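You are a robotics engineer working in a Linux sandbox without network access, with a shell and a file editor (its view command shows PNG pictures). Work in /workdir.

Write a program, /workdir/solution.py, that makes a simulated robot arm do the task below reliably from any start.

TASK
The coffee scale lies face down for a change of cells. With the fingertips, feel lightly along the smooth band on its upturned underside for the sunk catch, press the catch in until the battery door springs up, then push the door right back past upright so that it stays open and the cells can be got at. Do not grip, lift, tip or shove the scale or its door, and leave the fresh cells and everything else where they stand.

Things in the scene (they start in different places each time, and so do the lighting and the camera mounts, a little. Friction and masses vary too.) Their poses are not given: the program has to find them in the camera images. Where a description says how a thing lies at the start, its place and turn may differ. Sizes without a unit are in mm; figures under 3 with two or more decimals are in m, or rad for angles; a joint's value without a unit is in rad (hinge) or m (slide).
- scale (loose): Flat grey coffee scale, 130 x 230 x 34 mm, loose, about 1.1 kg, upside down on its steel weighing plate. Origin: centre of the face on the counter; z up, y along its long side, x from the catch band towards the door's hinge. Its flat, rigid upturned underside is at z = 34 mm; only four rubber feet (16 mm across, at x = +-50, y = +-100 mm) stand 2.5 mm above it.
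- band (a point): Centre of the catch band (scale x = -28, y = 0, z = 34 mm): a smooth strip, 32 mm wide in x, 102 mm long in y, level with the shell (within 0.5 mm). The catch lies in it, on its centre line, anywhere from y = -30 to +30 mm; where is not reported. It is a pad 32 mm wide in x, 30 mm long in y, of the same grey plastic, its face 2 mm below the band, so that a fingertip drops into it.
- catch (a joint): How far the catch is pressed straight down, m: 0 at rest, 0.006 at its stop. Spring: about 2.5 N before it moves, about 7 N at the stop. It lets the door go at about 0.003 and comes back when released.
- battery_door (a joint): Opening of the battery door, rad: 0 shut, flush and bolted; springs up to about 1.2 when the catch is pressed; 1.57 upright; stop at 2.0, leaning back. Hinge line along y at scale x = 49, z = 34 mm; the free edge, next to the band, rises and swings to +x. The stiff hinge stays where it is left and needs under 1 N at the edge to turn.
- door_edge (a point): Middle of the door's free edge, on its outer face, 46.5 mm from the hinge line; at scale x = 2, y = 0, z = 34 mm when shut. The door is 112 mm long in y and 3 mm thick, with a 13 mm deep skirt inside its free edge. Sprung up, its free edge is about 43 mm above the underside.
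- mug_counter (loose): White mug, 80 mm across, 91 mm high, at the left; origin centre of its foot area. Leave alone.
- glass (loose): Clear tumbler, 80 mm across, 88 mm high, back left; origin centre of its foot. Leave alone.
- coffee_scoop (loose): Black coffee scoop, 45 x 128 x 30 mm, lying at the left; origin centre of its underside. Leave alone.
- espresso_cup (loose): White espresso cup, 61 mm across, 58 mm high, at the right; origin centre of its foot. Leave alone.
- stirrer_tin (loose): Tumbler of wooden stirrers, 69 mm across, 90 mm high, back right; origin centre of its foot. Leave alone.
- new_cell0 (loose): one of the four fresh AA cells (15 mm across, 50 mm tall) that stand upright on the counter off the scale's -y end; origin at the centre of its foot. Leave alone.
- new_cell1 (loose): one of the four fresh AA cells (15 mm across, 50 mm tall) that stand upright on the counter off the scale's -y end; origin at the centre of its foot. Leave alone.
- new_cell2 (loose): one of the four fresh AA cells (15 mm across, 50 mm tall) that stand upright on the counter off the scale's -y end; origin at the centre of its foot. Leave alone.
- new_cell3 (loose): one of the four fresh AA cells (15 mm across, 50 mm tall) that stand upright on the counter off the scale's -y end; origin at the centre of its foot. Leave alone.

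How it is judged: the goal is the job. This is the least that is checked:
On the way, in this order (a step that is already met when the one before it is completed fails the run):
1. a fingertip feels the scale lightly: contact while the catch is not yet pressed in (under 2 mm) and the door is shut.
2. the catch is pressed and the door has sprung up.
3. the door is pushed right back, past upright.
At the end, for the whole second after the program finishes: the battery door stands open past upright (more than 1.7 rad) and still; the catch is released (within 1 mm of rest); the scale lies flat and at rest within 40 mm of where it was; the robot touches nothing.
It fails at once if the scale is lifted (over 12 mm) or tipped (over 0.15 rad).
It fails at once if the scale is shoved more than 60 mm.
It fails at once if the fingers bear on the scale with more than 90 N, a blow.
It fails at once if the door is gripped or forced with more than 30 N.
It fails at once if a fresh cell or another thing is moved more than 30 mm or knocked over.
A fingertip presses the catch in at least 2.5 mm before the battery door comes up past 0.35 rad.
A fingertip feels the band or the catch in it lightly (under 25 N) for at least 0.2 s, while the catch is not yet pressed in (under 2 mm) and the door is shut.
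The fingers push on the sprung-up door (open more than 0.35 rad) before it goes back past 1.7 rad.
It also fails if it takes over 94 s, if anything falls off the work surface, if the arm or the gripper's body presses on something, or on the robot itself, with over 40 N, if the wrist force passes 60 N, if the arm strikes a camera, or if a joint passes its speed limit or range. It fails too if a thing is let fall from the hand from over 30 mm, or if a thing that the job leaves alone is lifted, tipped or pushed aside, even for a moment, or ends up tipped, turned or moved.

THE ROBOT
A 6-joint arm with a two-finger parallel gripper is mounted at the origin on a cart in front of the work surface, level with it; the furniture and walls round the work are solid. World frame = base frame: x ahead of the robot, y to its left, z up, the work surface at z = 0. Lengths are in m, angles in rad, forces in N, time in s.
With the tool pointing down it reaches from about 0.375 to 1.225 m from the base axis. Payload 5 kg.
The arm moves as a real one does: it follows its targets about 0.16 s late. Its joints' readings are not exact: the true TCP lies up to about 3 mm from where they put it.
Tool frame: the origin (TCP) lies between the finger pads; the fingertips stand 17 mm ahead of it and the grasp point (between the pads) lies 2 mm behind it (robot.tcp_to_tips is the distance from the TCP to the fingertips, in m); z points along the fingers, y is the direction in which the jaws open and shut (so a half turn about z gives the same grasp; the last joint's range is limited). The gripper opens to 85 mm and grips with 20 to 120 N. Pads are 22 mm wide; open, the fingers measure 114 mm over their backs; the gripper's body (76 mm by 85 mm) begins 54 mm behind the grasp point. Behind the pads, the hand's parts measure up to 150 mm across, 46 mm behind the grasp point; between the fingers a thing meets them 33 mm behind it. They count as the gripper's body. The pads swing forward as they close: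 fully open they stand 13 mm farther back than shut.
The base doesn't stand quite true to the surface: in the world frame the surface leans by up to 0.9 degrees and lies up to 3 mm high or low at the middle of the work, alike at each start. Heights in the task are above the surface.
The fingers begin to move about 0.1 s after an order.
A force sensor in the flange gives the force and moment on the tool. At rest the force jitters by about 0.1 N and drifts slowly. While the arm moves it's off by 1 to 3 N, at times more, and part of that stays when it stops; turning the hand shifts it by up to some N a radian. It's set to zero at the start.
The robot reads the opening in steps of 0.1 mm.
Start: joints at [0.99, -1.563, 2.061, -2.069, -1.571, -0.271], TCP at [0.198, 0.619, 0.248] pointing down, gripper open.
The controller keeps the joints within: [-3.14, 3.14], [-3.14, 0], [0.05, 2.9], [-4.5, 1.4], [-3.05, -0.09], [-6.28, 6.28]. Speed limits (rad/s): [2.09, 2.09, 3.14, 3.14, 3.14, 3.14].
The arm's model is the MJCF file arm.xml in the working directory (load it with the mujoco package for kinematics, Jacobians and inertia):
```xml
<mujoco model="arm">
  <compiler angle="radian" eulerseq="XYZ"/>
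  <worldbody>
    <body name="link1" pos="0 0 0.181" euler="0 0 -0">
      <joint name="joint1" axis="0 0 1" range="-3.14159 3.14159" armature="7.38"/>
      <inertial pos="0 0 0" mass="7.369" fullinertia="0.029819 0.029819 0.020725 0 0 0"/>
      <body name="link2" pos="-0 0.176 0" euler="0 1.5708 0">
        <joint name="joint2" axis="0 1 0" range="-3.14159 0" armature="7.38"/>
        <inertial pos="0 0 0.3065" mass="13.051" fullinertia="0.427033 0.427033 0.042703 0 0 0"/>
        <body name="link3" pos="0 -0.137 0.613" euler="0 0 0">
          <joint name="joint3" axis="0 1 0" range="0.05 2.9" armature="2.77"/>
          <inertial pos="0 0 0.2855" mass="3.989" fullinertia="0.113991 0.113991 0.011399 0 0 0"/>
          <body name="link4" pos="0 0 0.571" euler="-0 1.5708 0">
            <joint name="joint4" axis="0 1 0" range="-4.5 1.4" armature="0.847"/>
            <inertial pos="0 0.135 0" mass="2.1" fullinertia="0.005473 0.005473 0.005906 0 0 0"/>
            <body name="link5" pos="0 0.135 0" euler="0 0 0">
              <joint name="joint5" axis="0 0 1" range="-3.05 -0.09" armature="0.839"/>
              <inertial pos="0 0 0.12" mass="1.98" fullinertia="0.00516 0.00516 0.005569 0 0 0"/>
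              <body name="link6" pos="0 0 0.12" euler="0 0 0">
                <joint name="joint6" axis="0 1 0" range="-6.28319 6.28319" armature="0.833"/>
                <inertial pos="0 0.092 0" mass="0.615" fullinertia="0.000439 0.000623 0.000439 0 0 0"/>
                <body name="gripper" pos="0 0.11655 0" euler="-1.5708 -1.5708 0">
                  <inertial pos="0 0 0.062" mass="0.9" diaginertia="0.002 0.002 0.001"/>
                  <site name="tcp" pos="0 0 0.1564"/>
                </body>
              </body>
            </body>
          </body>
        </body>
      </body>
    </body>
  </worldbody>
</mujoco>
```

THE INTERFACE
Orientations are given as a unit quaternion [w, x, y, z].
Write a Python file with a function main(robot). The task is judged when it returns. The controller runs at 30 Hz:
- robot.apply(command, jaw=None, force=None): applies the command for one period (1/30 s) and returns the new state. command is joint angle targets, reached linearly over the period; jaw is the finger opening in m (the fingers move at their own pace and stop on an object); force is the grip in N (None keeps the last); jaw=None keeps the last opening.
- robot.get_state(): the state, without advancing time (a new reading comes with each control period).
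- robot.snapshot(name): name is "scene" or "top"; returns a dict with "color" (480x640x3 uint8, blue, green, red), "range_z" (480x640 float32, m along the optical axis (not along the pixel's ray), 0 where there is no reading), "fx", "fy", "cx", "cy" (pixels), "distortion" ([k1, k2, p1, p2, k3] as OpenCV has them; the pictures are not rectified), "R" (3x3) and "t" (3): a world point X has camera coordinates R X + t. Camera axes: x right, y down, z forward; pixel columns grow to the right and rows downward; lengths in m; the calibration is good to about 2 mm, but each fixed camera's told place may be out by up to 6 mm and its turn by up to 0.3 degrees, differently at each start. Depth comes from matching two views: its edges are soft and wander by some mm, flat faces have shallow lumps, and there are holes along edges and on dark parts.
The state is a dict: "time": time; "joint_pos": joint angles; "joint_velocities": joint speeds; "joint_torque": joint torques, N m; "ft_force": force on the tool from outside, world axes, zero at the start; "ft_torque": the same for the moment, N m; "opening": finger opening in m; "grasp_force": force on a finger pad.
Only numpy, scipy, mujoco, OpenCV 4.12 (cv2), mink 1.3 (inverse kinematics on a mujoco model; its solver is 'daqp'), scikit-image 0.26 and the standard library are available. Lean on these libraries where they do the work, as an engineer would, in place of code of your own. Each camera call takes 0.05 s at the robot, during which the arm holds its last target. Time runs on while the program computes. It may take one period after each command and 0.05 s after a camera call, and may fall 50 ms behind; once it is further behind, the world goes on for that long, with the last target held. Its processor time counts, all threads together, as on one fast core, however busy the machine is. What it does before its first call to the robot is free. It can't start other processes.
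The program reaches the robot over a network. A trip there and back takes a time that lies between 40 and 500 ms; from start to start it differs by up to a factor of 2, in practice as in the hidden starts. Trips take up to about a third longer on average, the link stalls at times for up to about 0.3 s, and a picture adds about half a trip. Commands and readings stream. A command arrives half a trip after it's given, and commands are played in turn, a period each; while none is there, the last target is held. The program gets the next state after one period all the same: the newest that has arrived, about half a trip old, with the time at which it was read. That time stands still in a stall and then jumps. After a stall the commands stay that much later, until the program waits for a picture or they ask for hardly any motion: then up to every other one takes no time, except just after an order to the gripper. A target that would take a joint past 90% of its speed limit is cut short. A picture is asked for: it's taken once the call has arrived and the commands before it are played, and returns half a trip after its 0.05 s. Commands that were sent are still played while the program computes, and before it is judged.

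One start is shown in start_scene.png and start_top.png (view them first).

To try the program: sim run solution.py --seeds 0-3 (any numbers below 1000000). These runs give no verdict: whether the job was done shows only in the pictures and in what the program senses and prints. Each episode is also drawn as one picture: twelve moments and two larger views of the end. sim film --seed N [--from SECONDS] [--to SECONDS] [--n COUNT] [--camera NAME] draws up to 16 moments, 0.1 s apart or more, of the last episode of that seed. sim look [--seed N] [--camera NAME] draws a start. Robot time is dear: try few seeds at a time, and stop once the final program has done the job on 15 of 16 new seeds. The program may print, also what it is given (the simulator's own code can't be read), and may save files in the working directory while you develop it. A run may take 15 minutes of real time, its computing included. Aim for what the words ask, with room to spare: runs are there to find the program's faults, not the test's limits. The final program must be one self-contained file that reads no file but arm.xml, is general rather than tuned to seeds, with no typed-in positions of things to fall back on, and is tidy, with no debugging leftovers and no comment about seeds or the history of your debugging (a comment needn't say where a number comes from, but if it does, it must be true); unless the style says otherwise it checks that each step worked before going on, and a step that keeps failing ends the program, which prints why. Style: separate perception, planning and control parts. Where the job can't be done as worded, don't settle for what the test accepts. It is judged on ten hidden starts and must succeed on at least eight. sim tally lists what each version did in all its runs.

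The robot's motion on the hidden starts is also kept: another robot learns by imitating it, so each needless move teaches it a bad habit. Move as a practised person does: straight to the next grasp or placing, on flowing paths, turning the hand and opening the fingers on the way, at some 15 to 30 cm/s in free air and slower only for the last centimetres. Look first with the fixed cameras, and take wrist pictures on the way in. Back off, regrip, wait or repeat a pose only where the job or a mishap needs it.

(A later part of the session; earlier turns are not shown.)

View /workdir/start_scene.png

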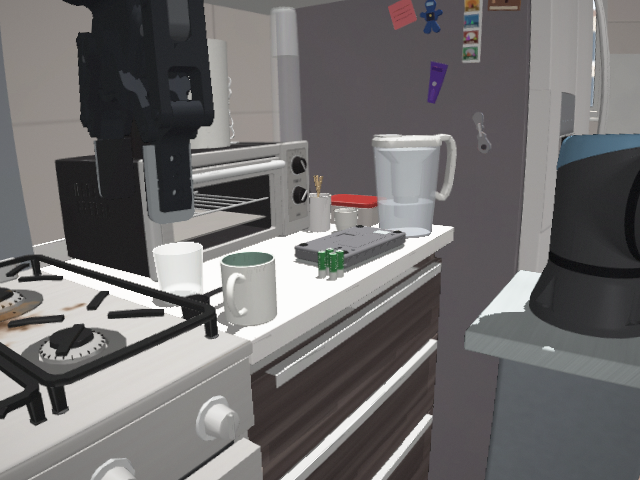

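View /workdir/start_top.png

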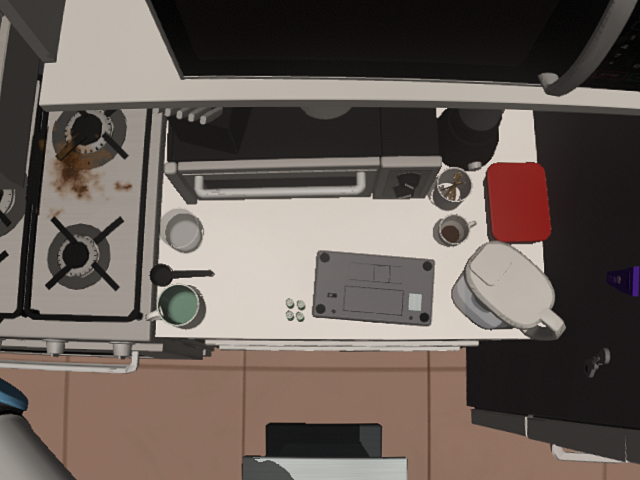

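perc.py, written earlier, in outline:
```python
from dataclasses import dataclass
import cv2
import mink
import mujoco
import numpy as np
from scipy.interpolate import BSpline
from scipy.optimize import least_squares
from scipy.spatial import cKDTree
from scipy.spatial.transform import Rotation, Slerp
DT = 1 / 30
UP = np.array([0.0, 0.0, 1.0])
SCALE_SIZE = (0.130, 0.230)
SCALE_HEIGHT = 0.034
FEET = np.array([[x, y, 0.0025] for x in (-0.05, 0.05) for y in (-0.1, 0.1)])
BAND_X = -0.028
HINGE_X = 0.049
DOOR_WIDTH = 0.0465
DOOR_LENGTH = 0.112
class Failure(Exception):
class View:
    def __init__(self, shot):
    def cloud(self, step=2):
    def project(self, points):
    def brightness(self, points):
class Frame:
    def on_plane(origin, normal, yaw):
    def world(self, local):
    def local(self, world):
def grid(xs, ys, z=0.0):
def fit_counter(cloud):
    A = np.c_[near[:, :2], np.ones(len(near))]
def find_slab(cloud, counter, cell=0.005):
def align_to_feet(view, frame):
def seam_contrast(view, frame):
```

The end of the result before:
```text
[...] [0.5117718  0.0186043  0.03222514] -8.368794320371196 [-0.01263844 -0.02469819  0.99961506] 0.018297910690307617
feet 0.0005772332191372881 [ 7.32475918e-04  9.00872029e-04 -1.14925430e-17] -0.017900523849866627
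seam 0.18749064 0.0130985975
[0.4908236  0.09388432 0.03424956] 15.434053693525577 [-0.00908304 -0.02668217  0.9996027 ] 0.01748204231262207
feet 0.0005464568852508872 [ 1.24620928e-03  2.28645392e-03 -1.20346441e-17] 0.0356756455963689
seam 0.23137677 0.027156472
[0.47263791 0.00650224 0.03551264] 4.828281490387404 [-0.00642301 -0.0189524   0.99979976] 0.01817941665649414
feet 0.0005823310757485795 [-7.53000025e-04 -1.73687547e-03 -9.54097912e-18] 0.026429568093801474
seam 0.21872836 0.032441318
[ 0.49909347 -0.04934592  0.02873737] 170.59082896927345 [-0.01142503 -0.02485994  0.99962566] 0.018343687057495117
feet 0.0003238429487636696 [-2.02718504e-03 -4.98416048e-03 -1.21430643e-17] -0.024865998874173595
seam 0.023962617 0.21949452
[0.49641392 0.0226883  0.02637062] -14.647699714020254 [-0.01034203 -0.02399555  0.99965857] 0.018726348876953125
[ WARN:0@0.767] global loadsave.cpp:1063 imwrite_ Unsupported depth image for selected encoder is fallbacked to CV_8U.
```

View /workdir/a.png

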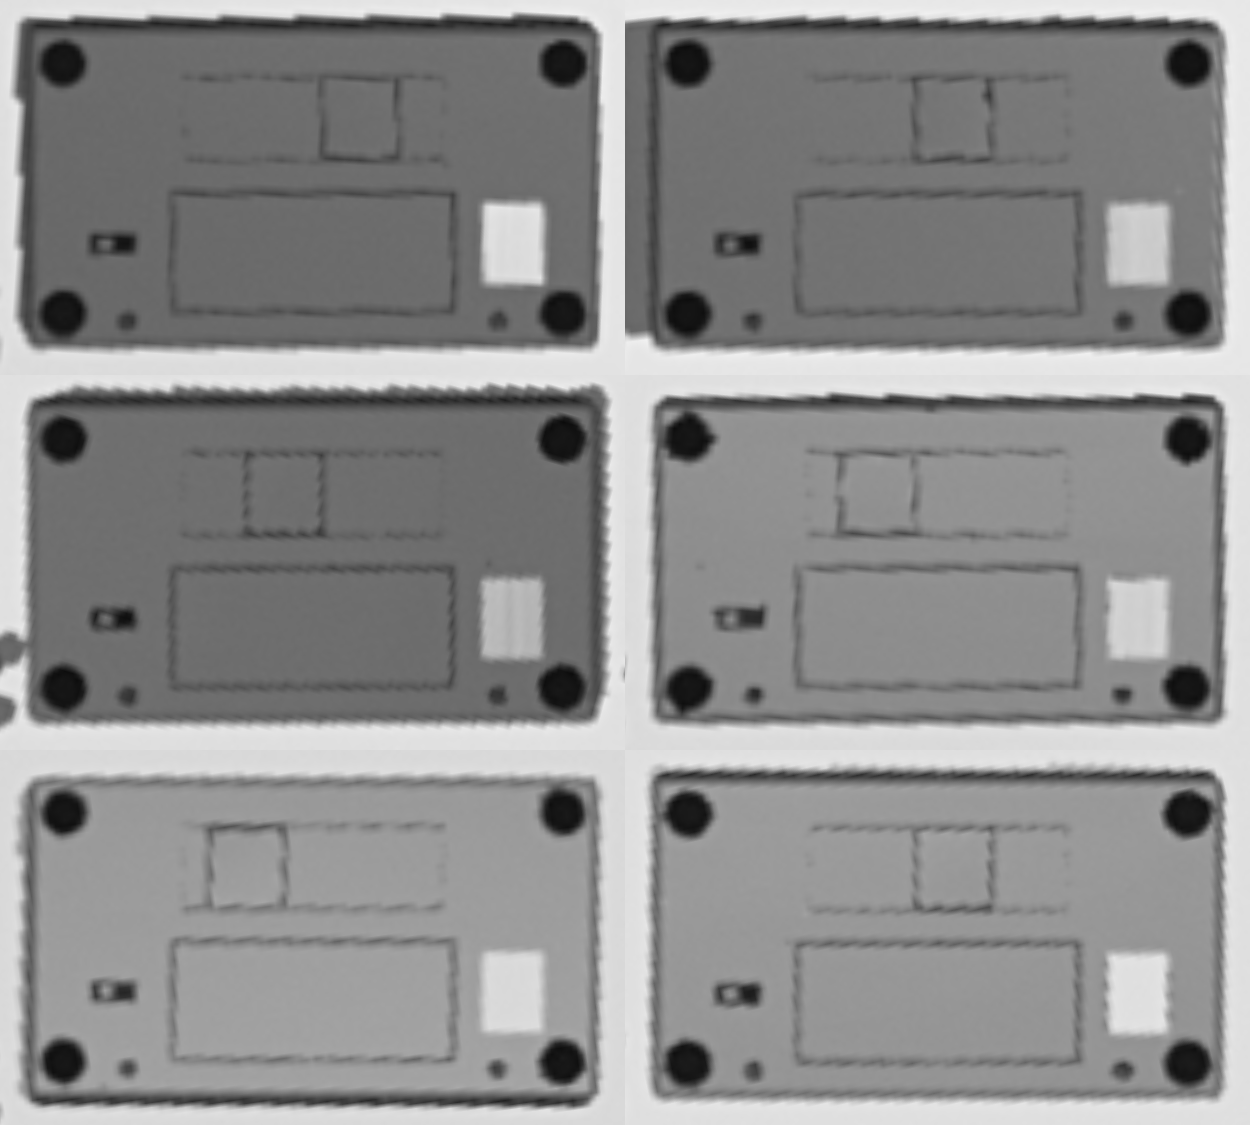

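```bash
cd /workdir; cat > arm.py <<'E'
class Kinematics:
    def __init__(self):
        self.model = mujoco.MjModel.from_xml_path("arm.xml")
        self.config = mink.Configuration(self.model)
        self.task = mink.FrameTask("tcp", "site", position_cost=1.0, orientation_cost=1.0)
    def pose(self,q):
        self.config.update(q)
        T=self.config.get_transform_frame_to_world("tcp","site")
        R=T.rotation().as_matrix()
        return T.translation()+0.017*R[:,2],R
    def solve(self,tip,R,q):
        self.config.update(q)
        self.task.set_target(mink.SE3.from_rotation_and_translation(mink.SO3.from_matrix(R),tip-0.017*R[:,2]))
        for _ in range(3):
            self.config.integrate_inplace(mink.solve_ik(self.config,[self.task],1.0,"daqp",damping=1e-9),1.0)
        return self.config.q
E
cat perc.py arm.py > e1.py; cat >> e1.py <<'E'
import pickle
def main(robot):
    K=Kinematics();s=robot.get_state();q=s['joint_pos'].copy();p,R0=K.pose(q);print(p,R0)
    v=View(robot.snapshot('top'));F=locate_scale(v)
    F=Frame.on_plane(F.origin,np.array([-.005,-.011,1])/np.linalg.norm([-.005,-.011,1]),np.arctan2(F.axes[1,0],F.axes[0,0]))
    z=-F.axes[:,2];Rs=[np.c_[np.cross(sg*F.axes[:,0],z),sg*F.axes[:,0],z] for sg in(1,-1)]
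    R=max(Rs,key=lambda R:np.trace(R.T@R0));print(R)
    L=[];S={}
    def step(p,R,ph):
        nonlocal q,s
        q=K.solve(p,R,q);s=robot.apply(q,jaw=0,force=60)
        L.append(np.r_[ph,s['time'],F.local(p)*1e3,F.local(K.pose(s['joint_pos'])[0])*1e3,s['ft_force']@F.axes,s['opening'],s['ft_torque']@F.axes])
    c=np.array([BAND_X,-.02,.012]);g=F.world(c)
    sp=BSpline([0]*4+[1]*4,np.array([p,p+(g-p)*[.4,.4,0],g+[0,0,.15],g]),3);sl=Slerp([0,1],Rotation.from_matrix([R0,R]))
    for u in np.linspace(0,1,120):
        u=u*u*(3-2*u);step(sp(u),sl(u).as_matrix(),0)
    for i in range(30):step(F.world(c),R,1)
    f0=s['ft_force'].copy();fz=lambda:(s['ft_force']-f0)[2]
    while fz()<2.5 and c[2]>-.012: c[2]-=.003*DT;step(F.world(c),R,2)
    for i in range(30):step(F.world(c),R,3)
    S['touch']=robot.snapshot('scene');S['ttop']=robot.snapshot('top')
    for i in range(60):
        c[2]+=np.clip((fz()-4)*.0001,-.002,.002)*DT;step(F.world(c),R,4)
    for i in range(165):
        c[1]+=.008*DT
        c[2]+=np.clip((fz()-4)*.0001,-.002,.002)*DT;step(F.world(c),R,5)
    for i in range(20):step(F.world(c),R,6)
    for i in range(90):
        if fz()<8:c[2]-=.002*DT
        step(F.world(c),R,7)
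    S['press']=robot.snapshot('scene');S['ptop']=robot.snapshot('top')
    for i in range(30):c[2]+=.001;step(F.world(c),R,8)
    pickle.dump((np.array(L),S,F.origin,F.axes),open('data/e1.pkl','wb'))
E
sim run e1.py --seeds 0
cat > plot.py <<'E'
import numpy as np,cv2
def plot(L,rows,fn,W=1500,H=200):
    ims=[]
    for name,cols in rows:
        im=np.full((H,W,3),255,'u1');Y=np.array(cols);lo,hi=Y.min(),Y.max()+1e-6
        x=np.linspace(50,W-5,len(L))
        for v in np.linspace(lo,hi,5):
            y=int(H-10-(v-lo)/(hi-lo)*(H-25));cv2.line(im,(50,y),(W,y),(220,)*3);cv2.putText(im,'%.1f'%v,(0,y+4),0,.4,(0,0,0))
        for i in np.nonzero(np.diff(L[:,0]))[0]:cv2.line(im,(int(x[i]),0),(int(x[i]),H),(180,)*3);cv2.putText(im,'%d t%.1f'%(L[i+1,0],L[i+1,1]),(int(x[i])+2,H-2),0,.35,(0,0,0))
        for y,c in zip(Y,[(0,0,255),(0,160,0),(255,0,0)]):
            cv2.polylines(im,[np.c_[x,H-10-(y-lo)/(hi-lo)*(H-25)].astype('i4')],False,c,1,cv2.LINE_AA)
        cv2.putText(im,name,(60,12),0,.5,(0,0,0));ims.append(im)
    im=np.vstack(ims)
    if fn:cv2.imwrite(fn,im)
    return im
E
cat > p1.py <<'E'
from plot import *
import pickle
L,S,o,a=pickle.load(open('data/e1.pkl','rb'));L=L[90:-22]
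plot(L,[('x',[L[:,2],L[:,5]]),('y',[L[:,3],L[:,6]]),('z',np.clip([L[:,4],L[:,7]],-20,4)),('F',L[:,8:11].T),('Fxy',L[:,8:10].T),('err',np.clip((L[:,5:8]-L[:,2:5]).T,-2,2)),('T',L[:,12:15].T*100)],'a.png')
cv2.imwrite('b.png',np.vstack([np.hstack([cv2.resize(S[k]['color'][130:290,220:420],None,fx=4,fy=4,interpolation=2) for k in('touch','press')]),np.hstack([cv2.resize(S[k]['color'],(800,600)) for k in('ttop','ptop')])]))
E
python3 p1.py
```

View /workdir/a.png

View /workdir/b.png

```text
seed 0: ran (25.47 s)
  peaks (forces smoothed over 0.04 s; joint_speed as a share of its limit): {'wrist_N': 23.7, 'joint_speed': 0.34}
  printed:
    [0.19817642 0.61906939 0.23134115] [[ 3.04857573e-01  9.52397951e-01  5.74920953e-05]
     [ 9.52397949e-01 -3.04857576e-01  7.34401729e-05]
     [ 8.74711711e-05  3.23665608e-05 -9.99999996e-01]]
    feet 0.00014595289410224144 [ 3.87175443e-03  3.50568475e-03 -1.14925430e-17] 0.01797833694651017
    seam 0.20330942 0.024070203
    [[-0.0636363   0.99796063  0.00499964]
     [ 0.99791623  0.06357837  0.0109992 ]
     [ 0.0106589   0.00568917 -0.99992701]]
seed 0 drawn, picture: /workdir/pics/film_7_0.png
1 run
```

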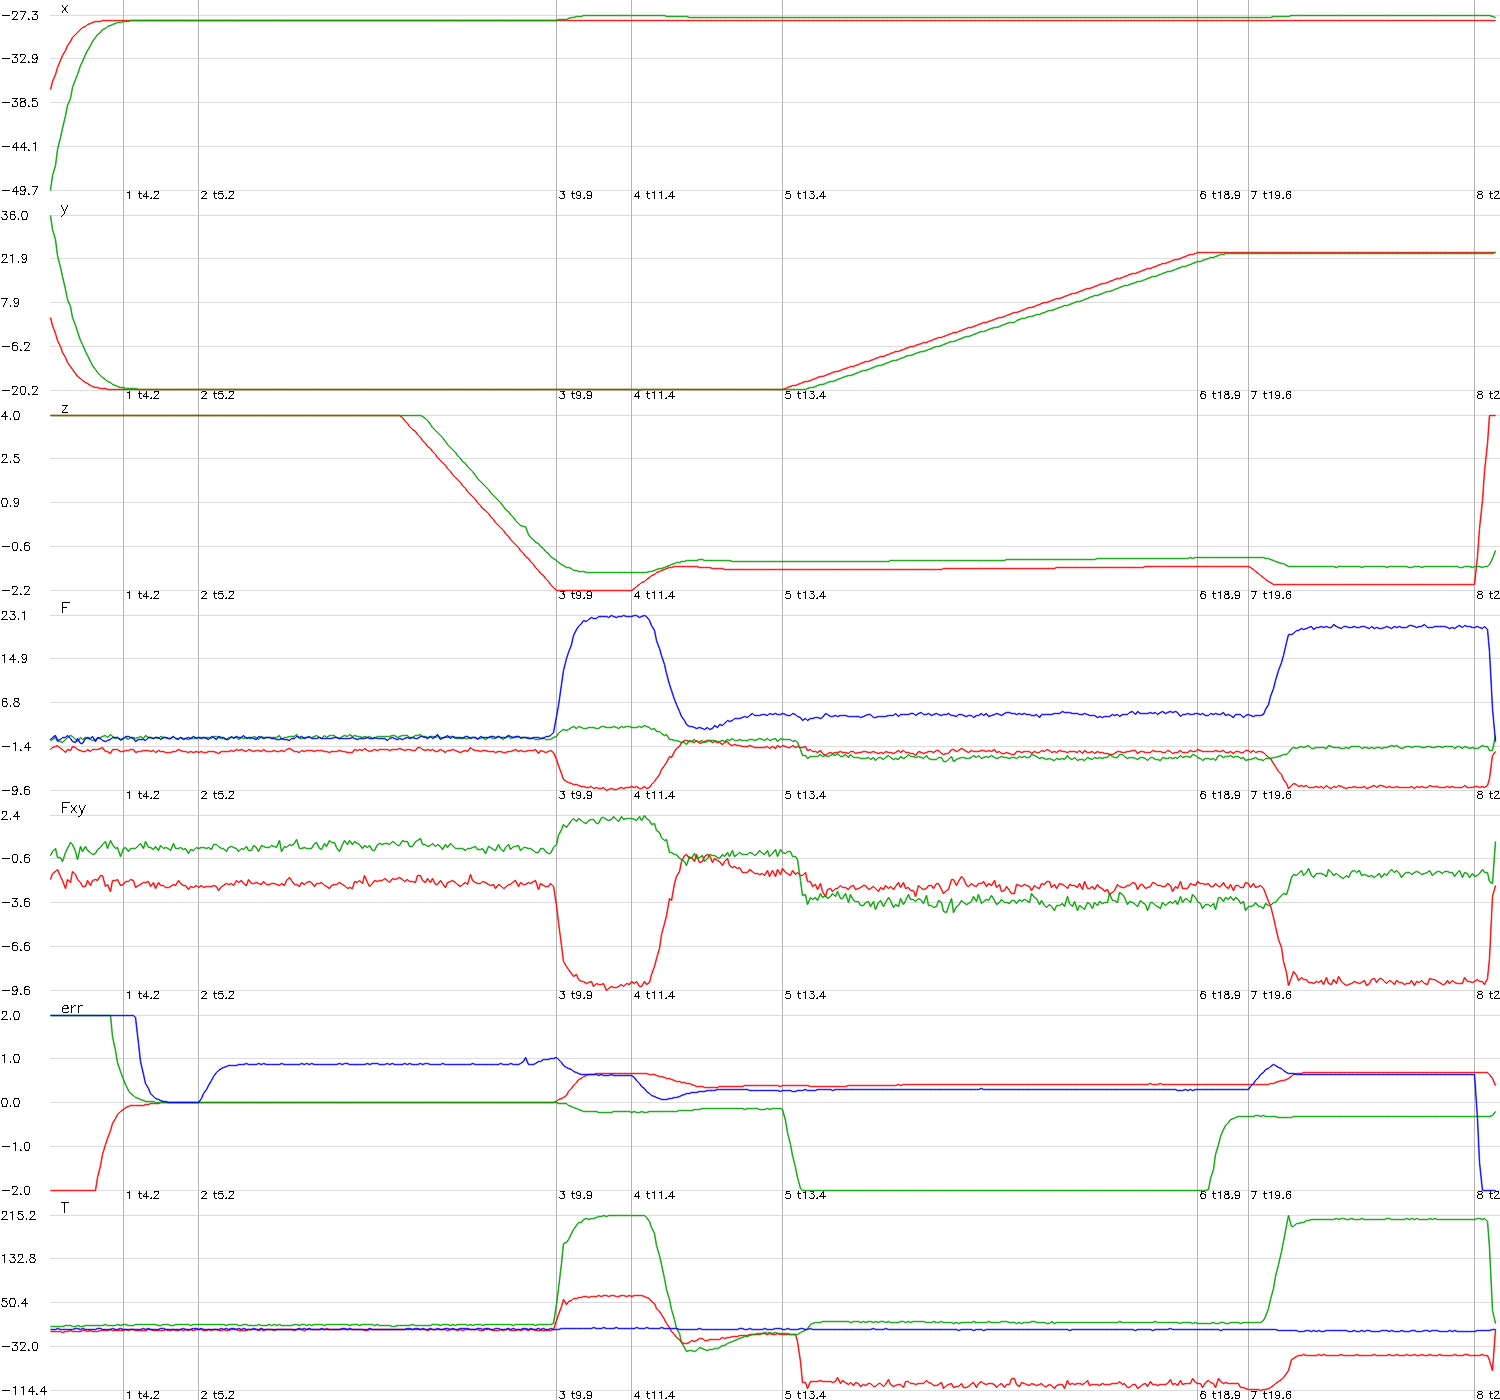

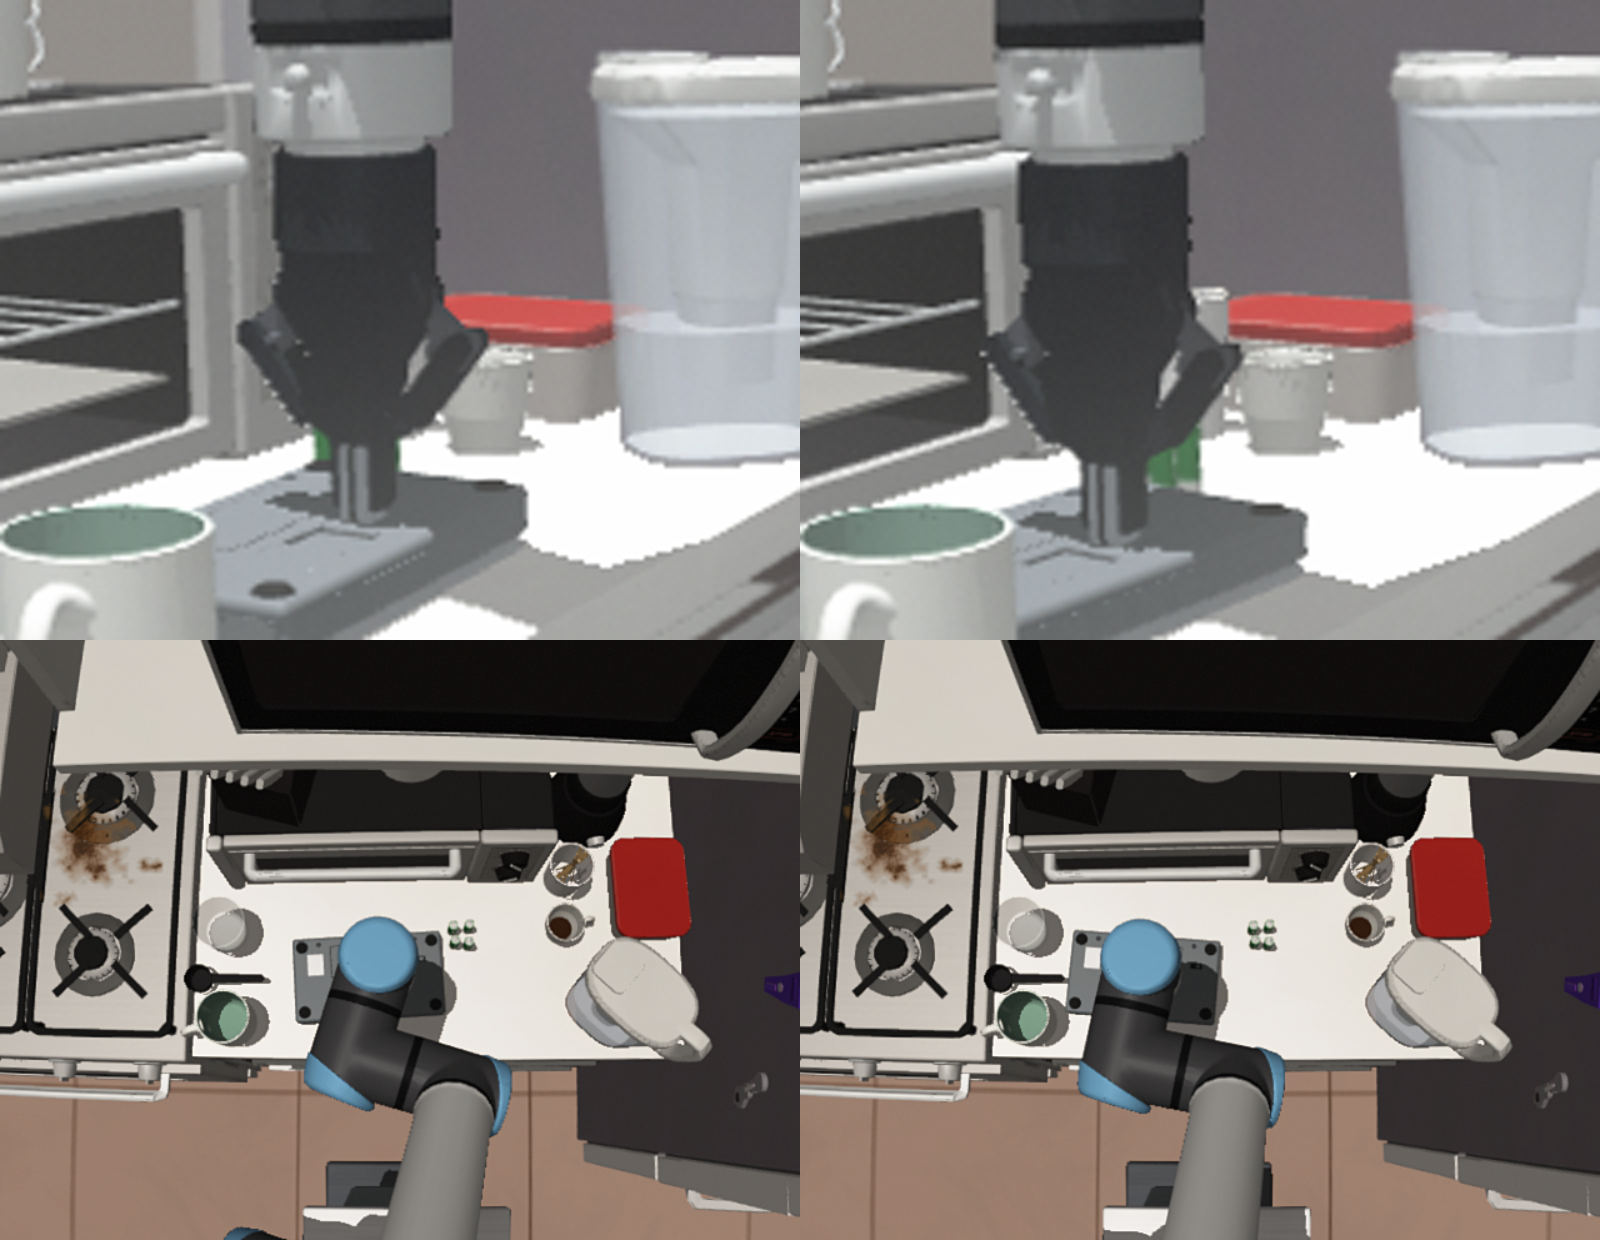

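```bash
cd /workdir; cat >> perc.py <<'E'

def sight_catch(view, frame):
    ys=np.arange(-0.055,0.0551,0.0005)
    p=view.brightness(frame.world(grid(BAND_X+np.linspace(-.011,.011,23),ys))).mean(0)
    d=1-p/np.median(p)
    k=31
    score=np.minimum(d[:-2*k],d[2*k:])+.5*(d[:-2*k]+d[2*k:])
    i=score.argmax();print('catch',ys[i+k],d[i],d[i+2*k])
    return ys[i+k]
E
python3 - <<'E'
s=open('e1.py').read()
h=s[s.index('import pickle'):s.index('    for i in range(30):step(F.world(c),R,1)')].replace('c=np.array([BAND_X,-.02,.012])','yc=sight_catch(v,F);c=np.array([BAND_X,yc-.022,.006])')
open('e2.py','w').write(open('perc.py').read()+open('arm.py').read()+h+'''
    def hold(n,ph):
        for i in range(n):step(F.world(c),R,ph)
    def go(t,n,ph):
        c[:]=c
        for x in np.linspace(c.copy(),t,n+1)[1:]:c[:]=x;step(F.world(c),R,ph)
    hold(20,1)
    f0=np.mean([l[8:11] for l in L[-8:]],0);fz=lambda:L[-1][10]-f0[2]
    while fz()<1 and c[2]>-.012: c[2]-=.002*DT;step(F.world(c),R,2)
    c[2]=L[-1][7]*1e-3;z0=c[2];hold(20,3)
    for i in range(30):
        c[2]+=np.clip((fz()-1.2)*.00006,-.002,.002)*DT;step(F.world(c),R,4)
    z0=c[2]
    for i in range(150):
        c[1]+=.006*DT
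        c[2]+=np.clip((fz()-1.2)*.00006,-.002,.002)*DT;step(F.world(c),R,5)
    print('z0',z0)
    def tap(x,y):
        go([c[0],c[1],z0+.001],2,6);go([x,y,z0+.001],5,6);hold(2,6);go([x,y,z0-.0004],5,6);hold(13,6);return fz()
    ys=np.arange(-12,13,2);r=[tap(BAND_X,yc+y*1e-3) for y in ys];print('y',dict(zip(ys.tolist(),np.round(r,1).tolist())))
    ym=yc+ys[np.array(r)<1.5].mean()*1e-3
    xs=np.arange(-16,17,2);r=[tap(BAND_X+x*1e-3,ym) for x in xs];print('x',dict(zip(xs.tolist(),np.round(r,1).tolist())))
    ok=xs[np.array(r)<1.5]
    for x in (ok[0]+.5,ok[-1]-.5):
        tap(BAND_X+x*1e-3,ym)
        while fz()<9 and c[2]>z0-.0075:c[2]-=.002*DT;step(F.world(c),R,7)
        hold(10,7);go([c[0],c[1],z0+.001],10,8)
    S['press']=robot.snapshot('scene');S['ptop']=robot.snapshot('top')
    for i in range(30):c[2]+=.001;step(F.world(c),R,8)
    pickle.dump((np.array(L),S,F.origin,F.axes),open('data/e2.pkl','wb'))
''')
E
sim run e2.py --seeds 0
cat > p1.py <<'E'
from plot import *
import pickle
L,S,o,a=pickle.load(open('data/e2.pkl','rb'));L=L[130:-25]
L=L[L[:,0]!=6]
plot(L,[('x',[L[:,2],L[:,5]]),('y',[L[:,3],L[:,6]]),('z',np.clip([L[:,4],L[:,7]],-20,4)),('F',L[:,8:11].T),('F',np.clip(L[:,8:11].T,-4,3)),('err',np.clip((L[:,5:8]-L[:,2:5]).T,-2,2))],'a.png')
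cv2.imwrite('b.png',np.hstack([cv2.resize(S['press']['color'][130:290,220:420],None,fx=4,fy=4,interpolation=2),cv2.resize(S['ptop']['color'][170:330,220:420],None,fx=4,fy=4,interpolation=2)]))
E
python3 p1.py
```

View /workdir/a.png

View /workdir/b.png

```text
seed 0: ran (55.17 s)
  peaks (forces smoothed over 0.04 s; joint_speed as a share of its limit): {'wrist_N': 24.59, 'joint_speed': 0.33}
  printed:
    [0.19817642 0.61906939 0.23134115] [[ 3.04857573e-01  9.52397951e-01  5.74920953e-05]
     [ 9.52397949e-01 -3.04857576e-01  7.34401729e-05]
     [ 8.74711711e-05  3.23665608e-05 -9.99999996e-01]]
    feet 0.00014595289410224144 [ 3.87175443e-03  3.50568475e-03 -1.14925430e-17] 0.01797833694651017
    seam 0.20330942 0.024070203
    [[-0.0636363   0.99796063  0.00499964]
     [ 0.99791623  0.06357837  0.0109992 ]
     [ 0.0106589   0.00568917 -0.99992701]]
    catch 0.019000000000000065 0.18100989 0.14795494
    z0 -0.00110889324309811
    y {-12: 8.8, -10: 7.7, -8: 3.1, -6: 0.0, -4: -0.0, -2: -0.4, 0: -0.3, 2: -0.1, 4: -0.2, 6: -0.2, 8: 7.5, 10: 11.8, 12: 10.5}
    x {-16: 7.4, -14: 4.4, -12: -0.2, -10: -0.1, -8: 0.1, -6: 0.0, -4: 0.2, -2: 0.2, 0: -0.3, 2: 0.2, 4: 0.1, 6: 0.3, 8: 13.6, 10: 15.2, 12: 16.3, 14: 17.4, 16: 18.0}
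seed 0 drawn, picture: /workdir/pics/film_8_0.png
1 run
```

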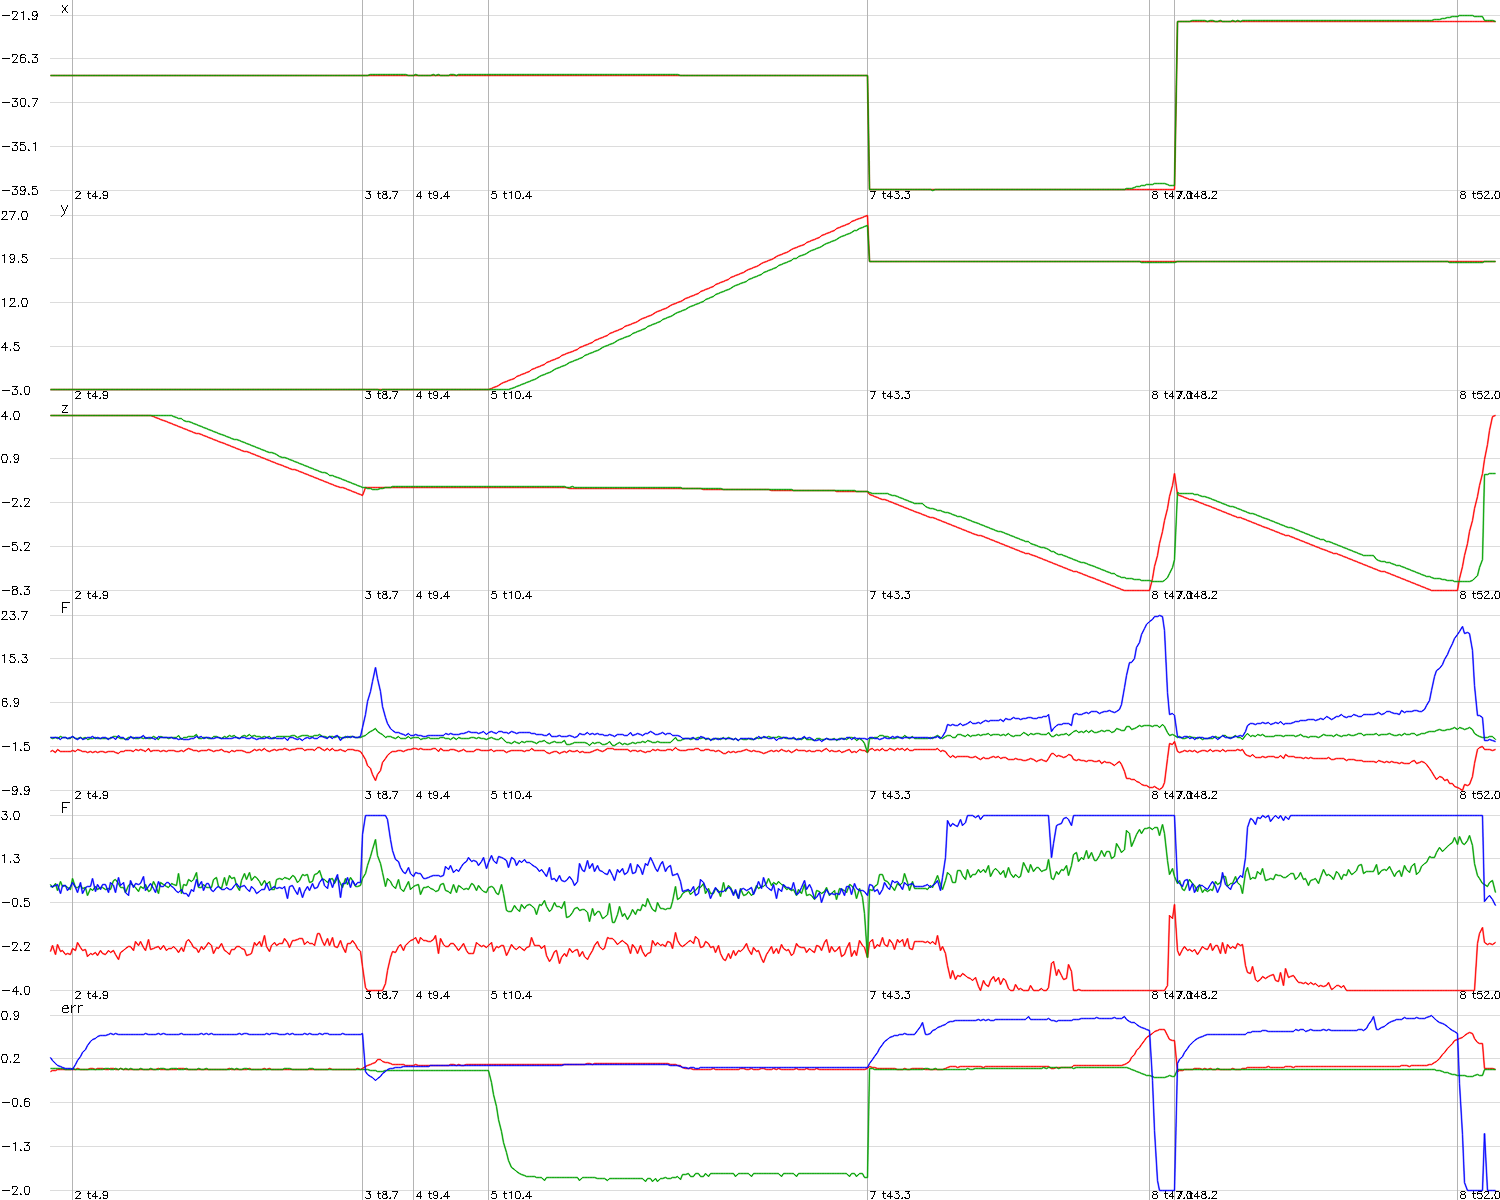

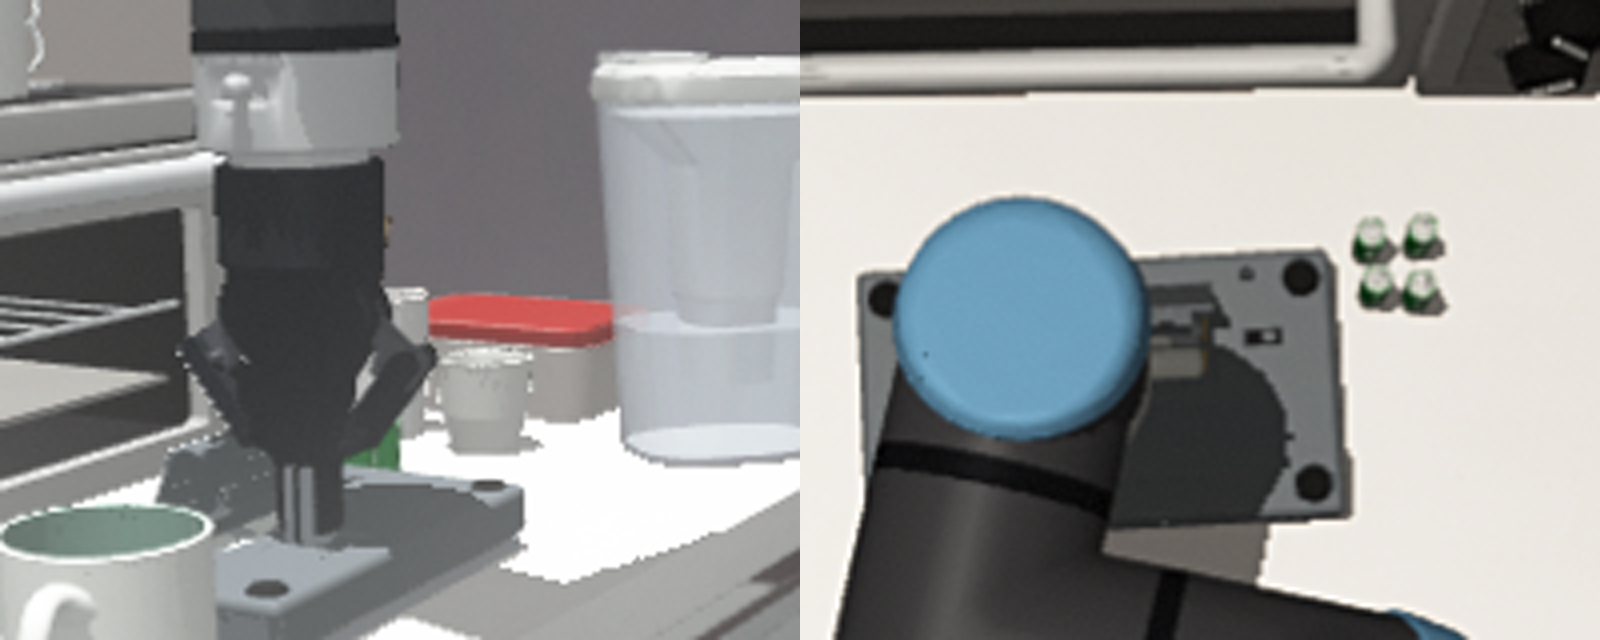

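```bash
cd /workdir; cat > t2.py <<'E'
from perc import *
import pickle,glob
for f in sorted(glob.glob('data/cap*')):
    d=pickle.load(open(f,'rb'));v=View(d['top']);c=v.cloud();F=find_slab(c,fit_counter(c));l=F.local(c)
    out=[]
    for r in(.2,.3):
      m=(np.linalg.norm(l[:,:2],axis=1)<r)&((abs(l[:,0])>.08)|(abs(l[:,1])>.13))
      out.append(fit_counter(c[m])[:2].round(4))
    m=(abs(l[:,0])<.055)&(abs(l[:,1])<.105);out.append(fit_counter(c[m]-[0,0,.032])[:2].round(4))
    print(*out)
L,S,o,a=pickle.load(open('data/e2.pkl','rb'));F=Frame(o,a)
L1,S1,_,_=pickle.load(open('data/e1.pkl','rb'))
ims=[]
for s in(S1['touch'],S['press']):
    l=F.local(View(s).cloud(1));l=l[(abs(l[:,1])<.05)&(abs(l[:,0])<.1)&(l[:,2]<.25)]
    im=np.full((900,600,3),255,'u1')
    for p in l:cv2.circle(im,(int(300+p[0]*3000),int(780-p[2]*3000)),1,(0,0,0),-1)
    cv2.circle(im,(447,780),4,(0,0,255));cv2.line(im,(447,780),(int(447-140*np.cos(1.2)),int(780-140*np.sin(1.2))),(0,0,255));ims.append(im)
cv2.imwrite('a.png',np.hstack(ims))
E
python3 t2.py | grep -v feet
```

View /workdir/a.png

```text
[0.0053 0.0105] [0.0038 0.0153] [-0.0089  0.0169]
[0.013  0.0206] [0.0141 0.0188] [0.0027 0.0136]
[0.0046 0.0192] [0.0069 0.0218] [0.0044 0.0176]
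[0.0055 0.0118] [0.0054 0.0131] [0.0013 0.0077]
[0.0106 0.0142] [0.0108 0.0133] [-0.0035  0.0083]
[0.0014 0.0106] [0.0025 0.0118] [0.0017 0.0252]
```

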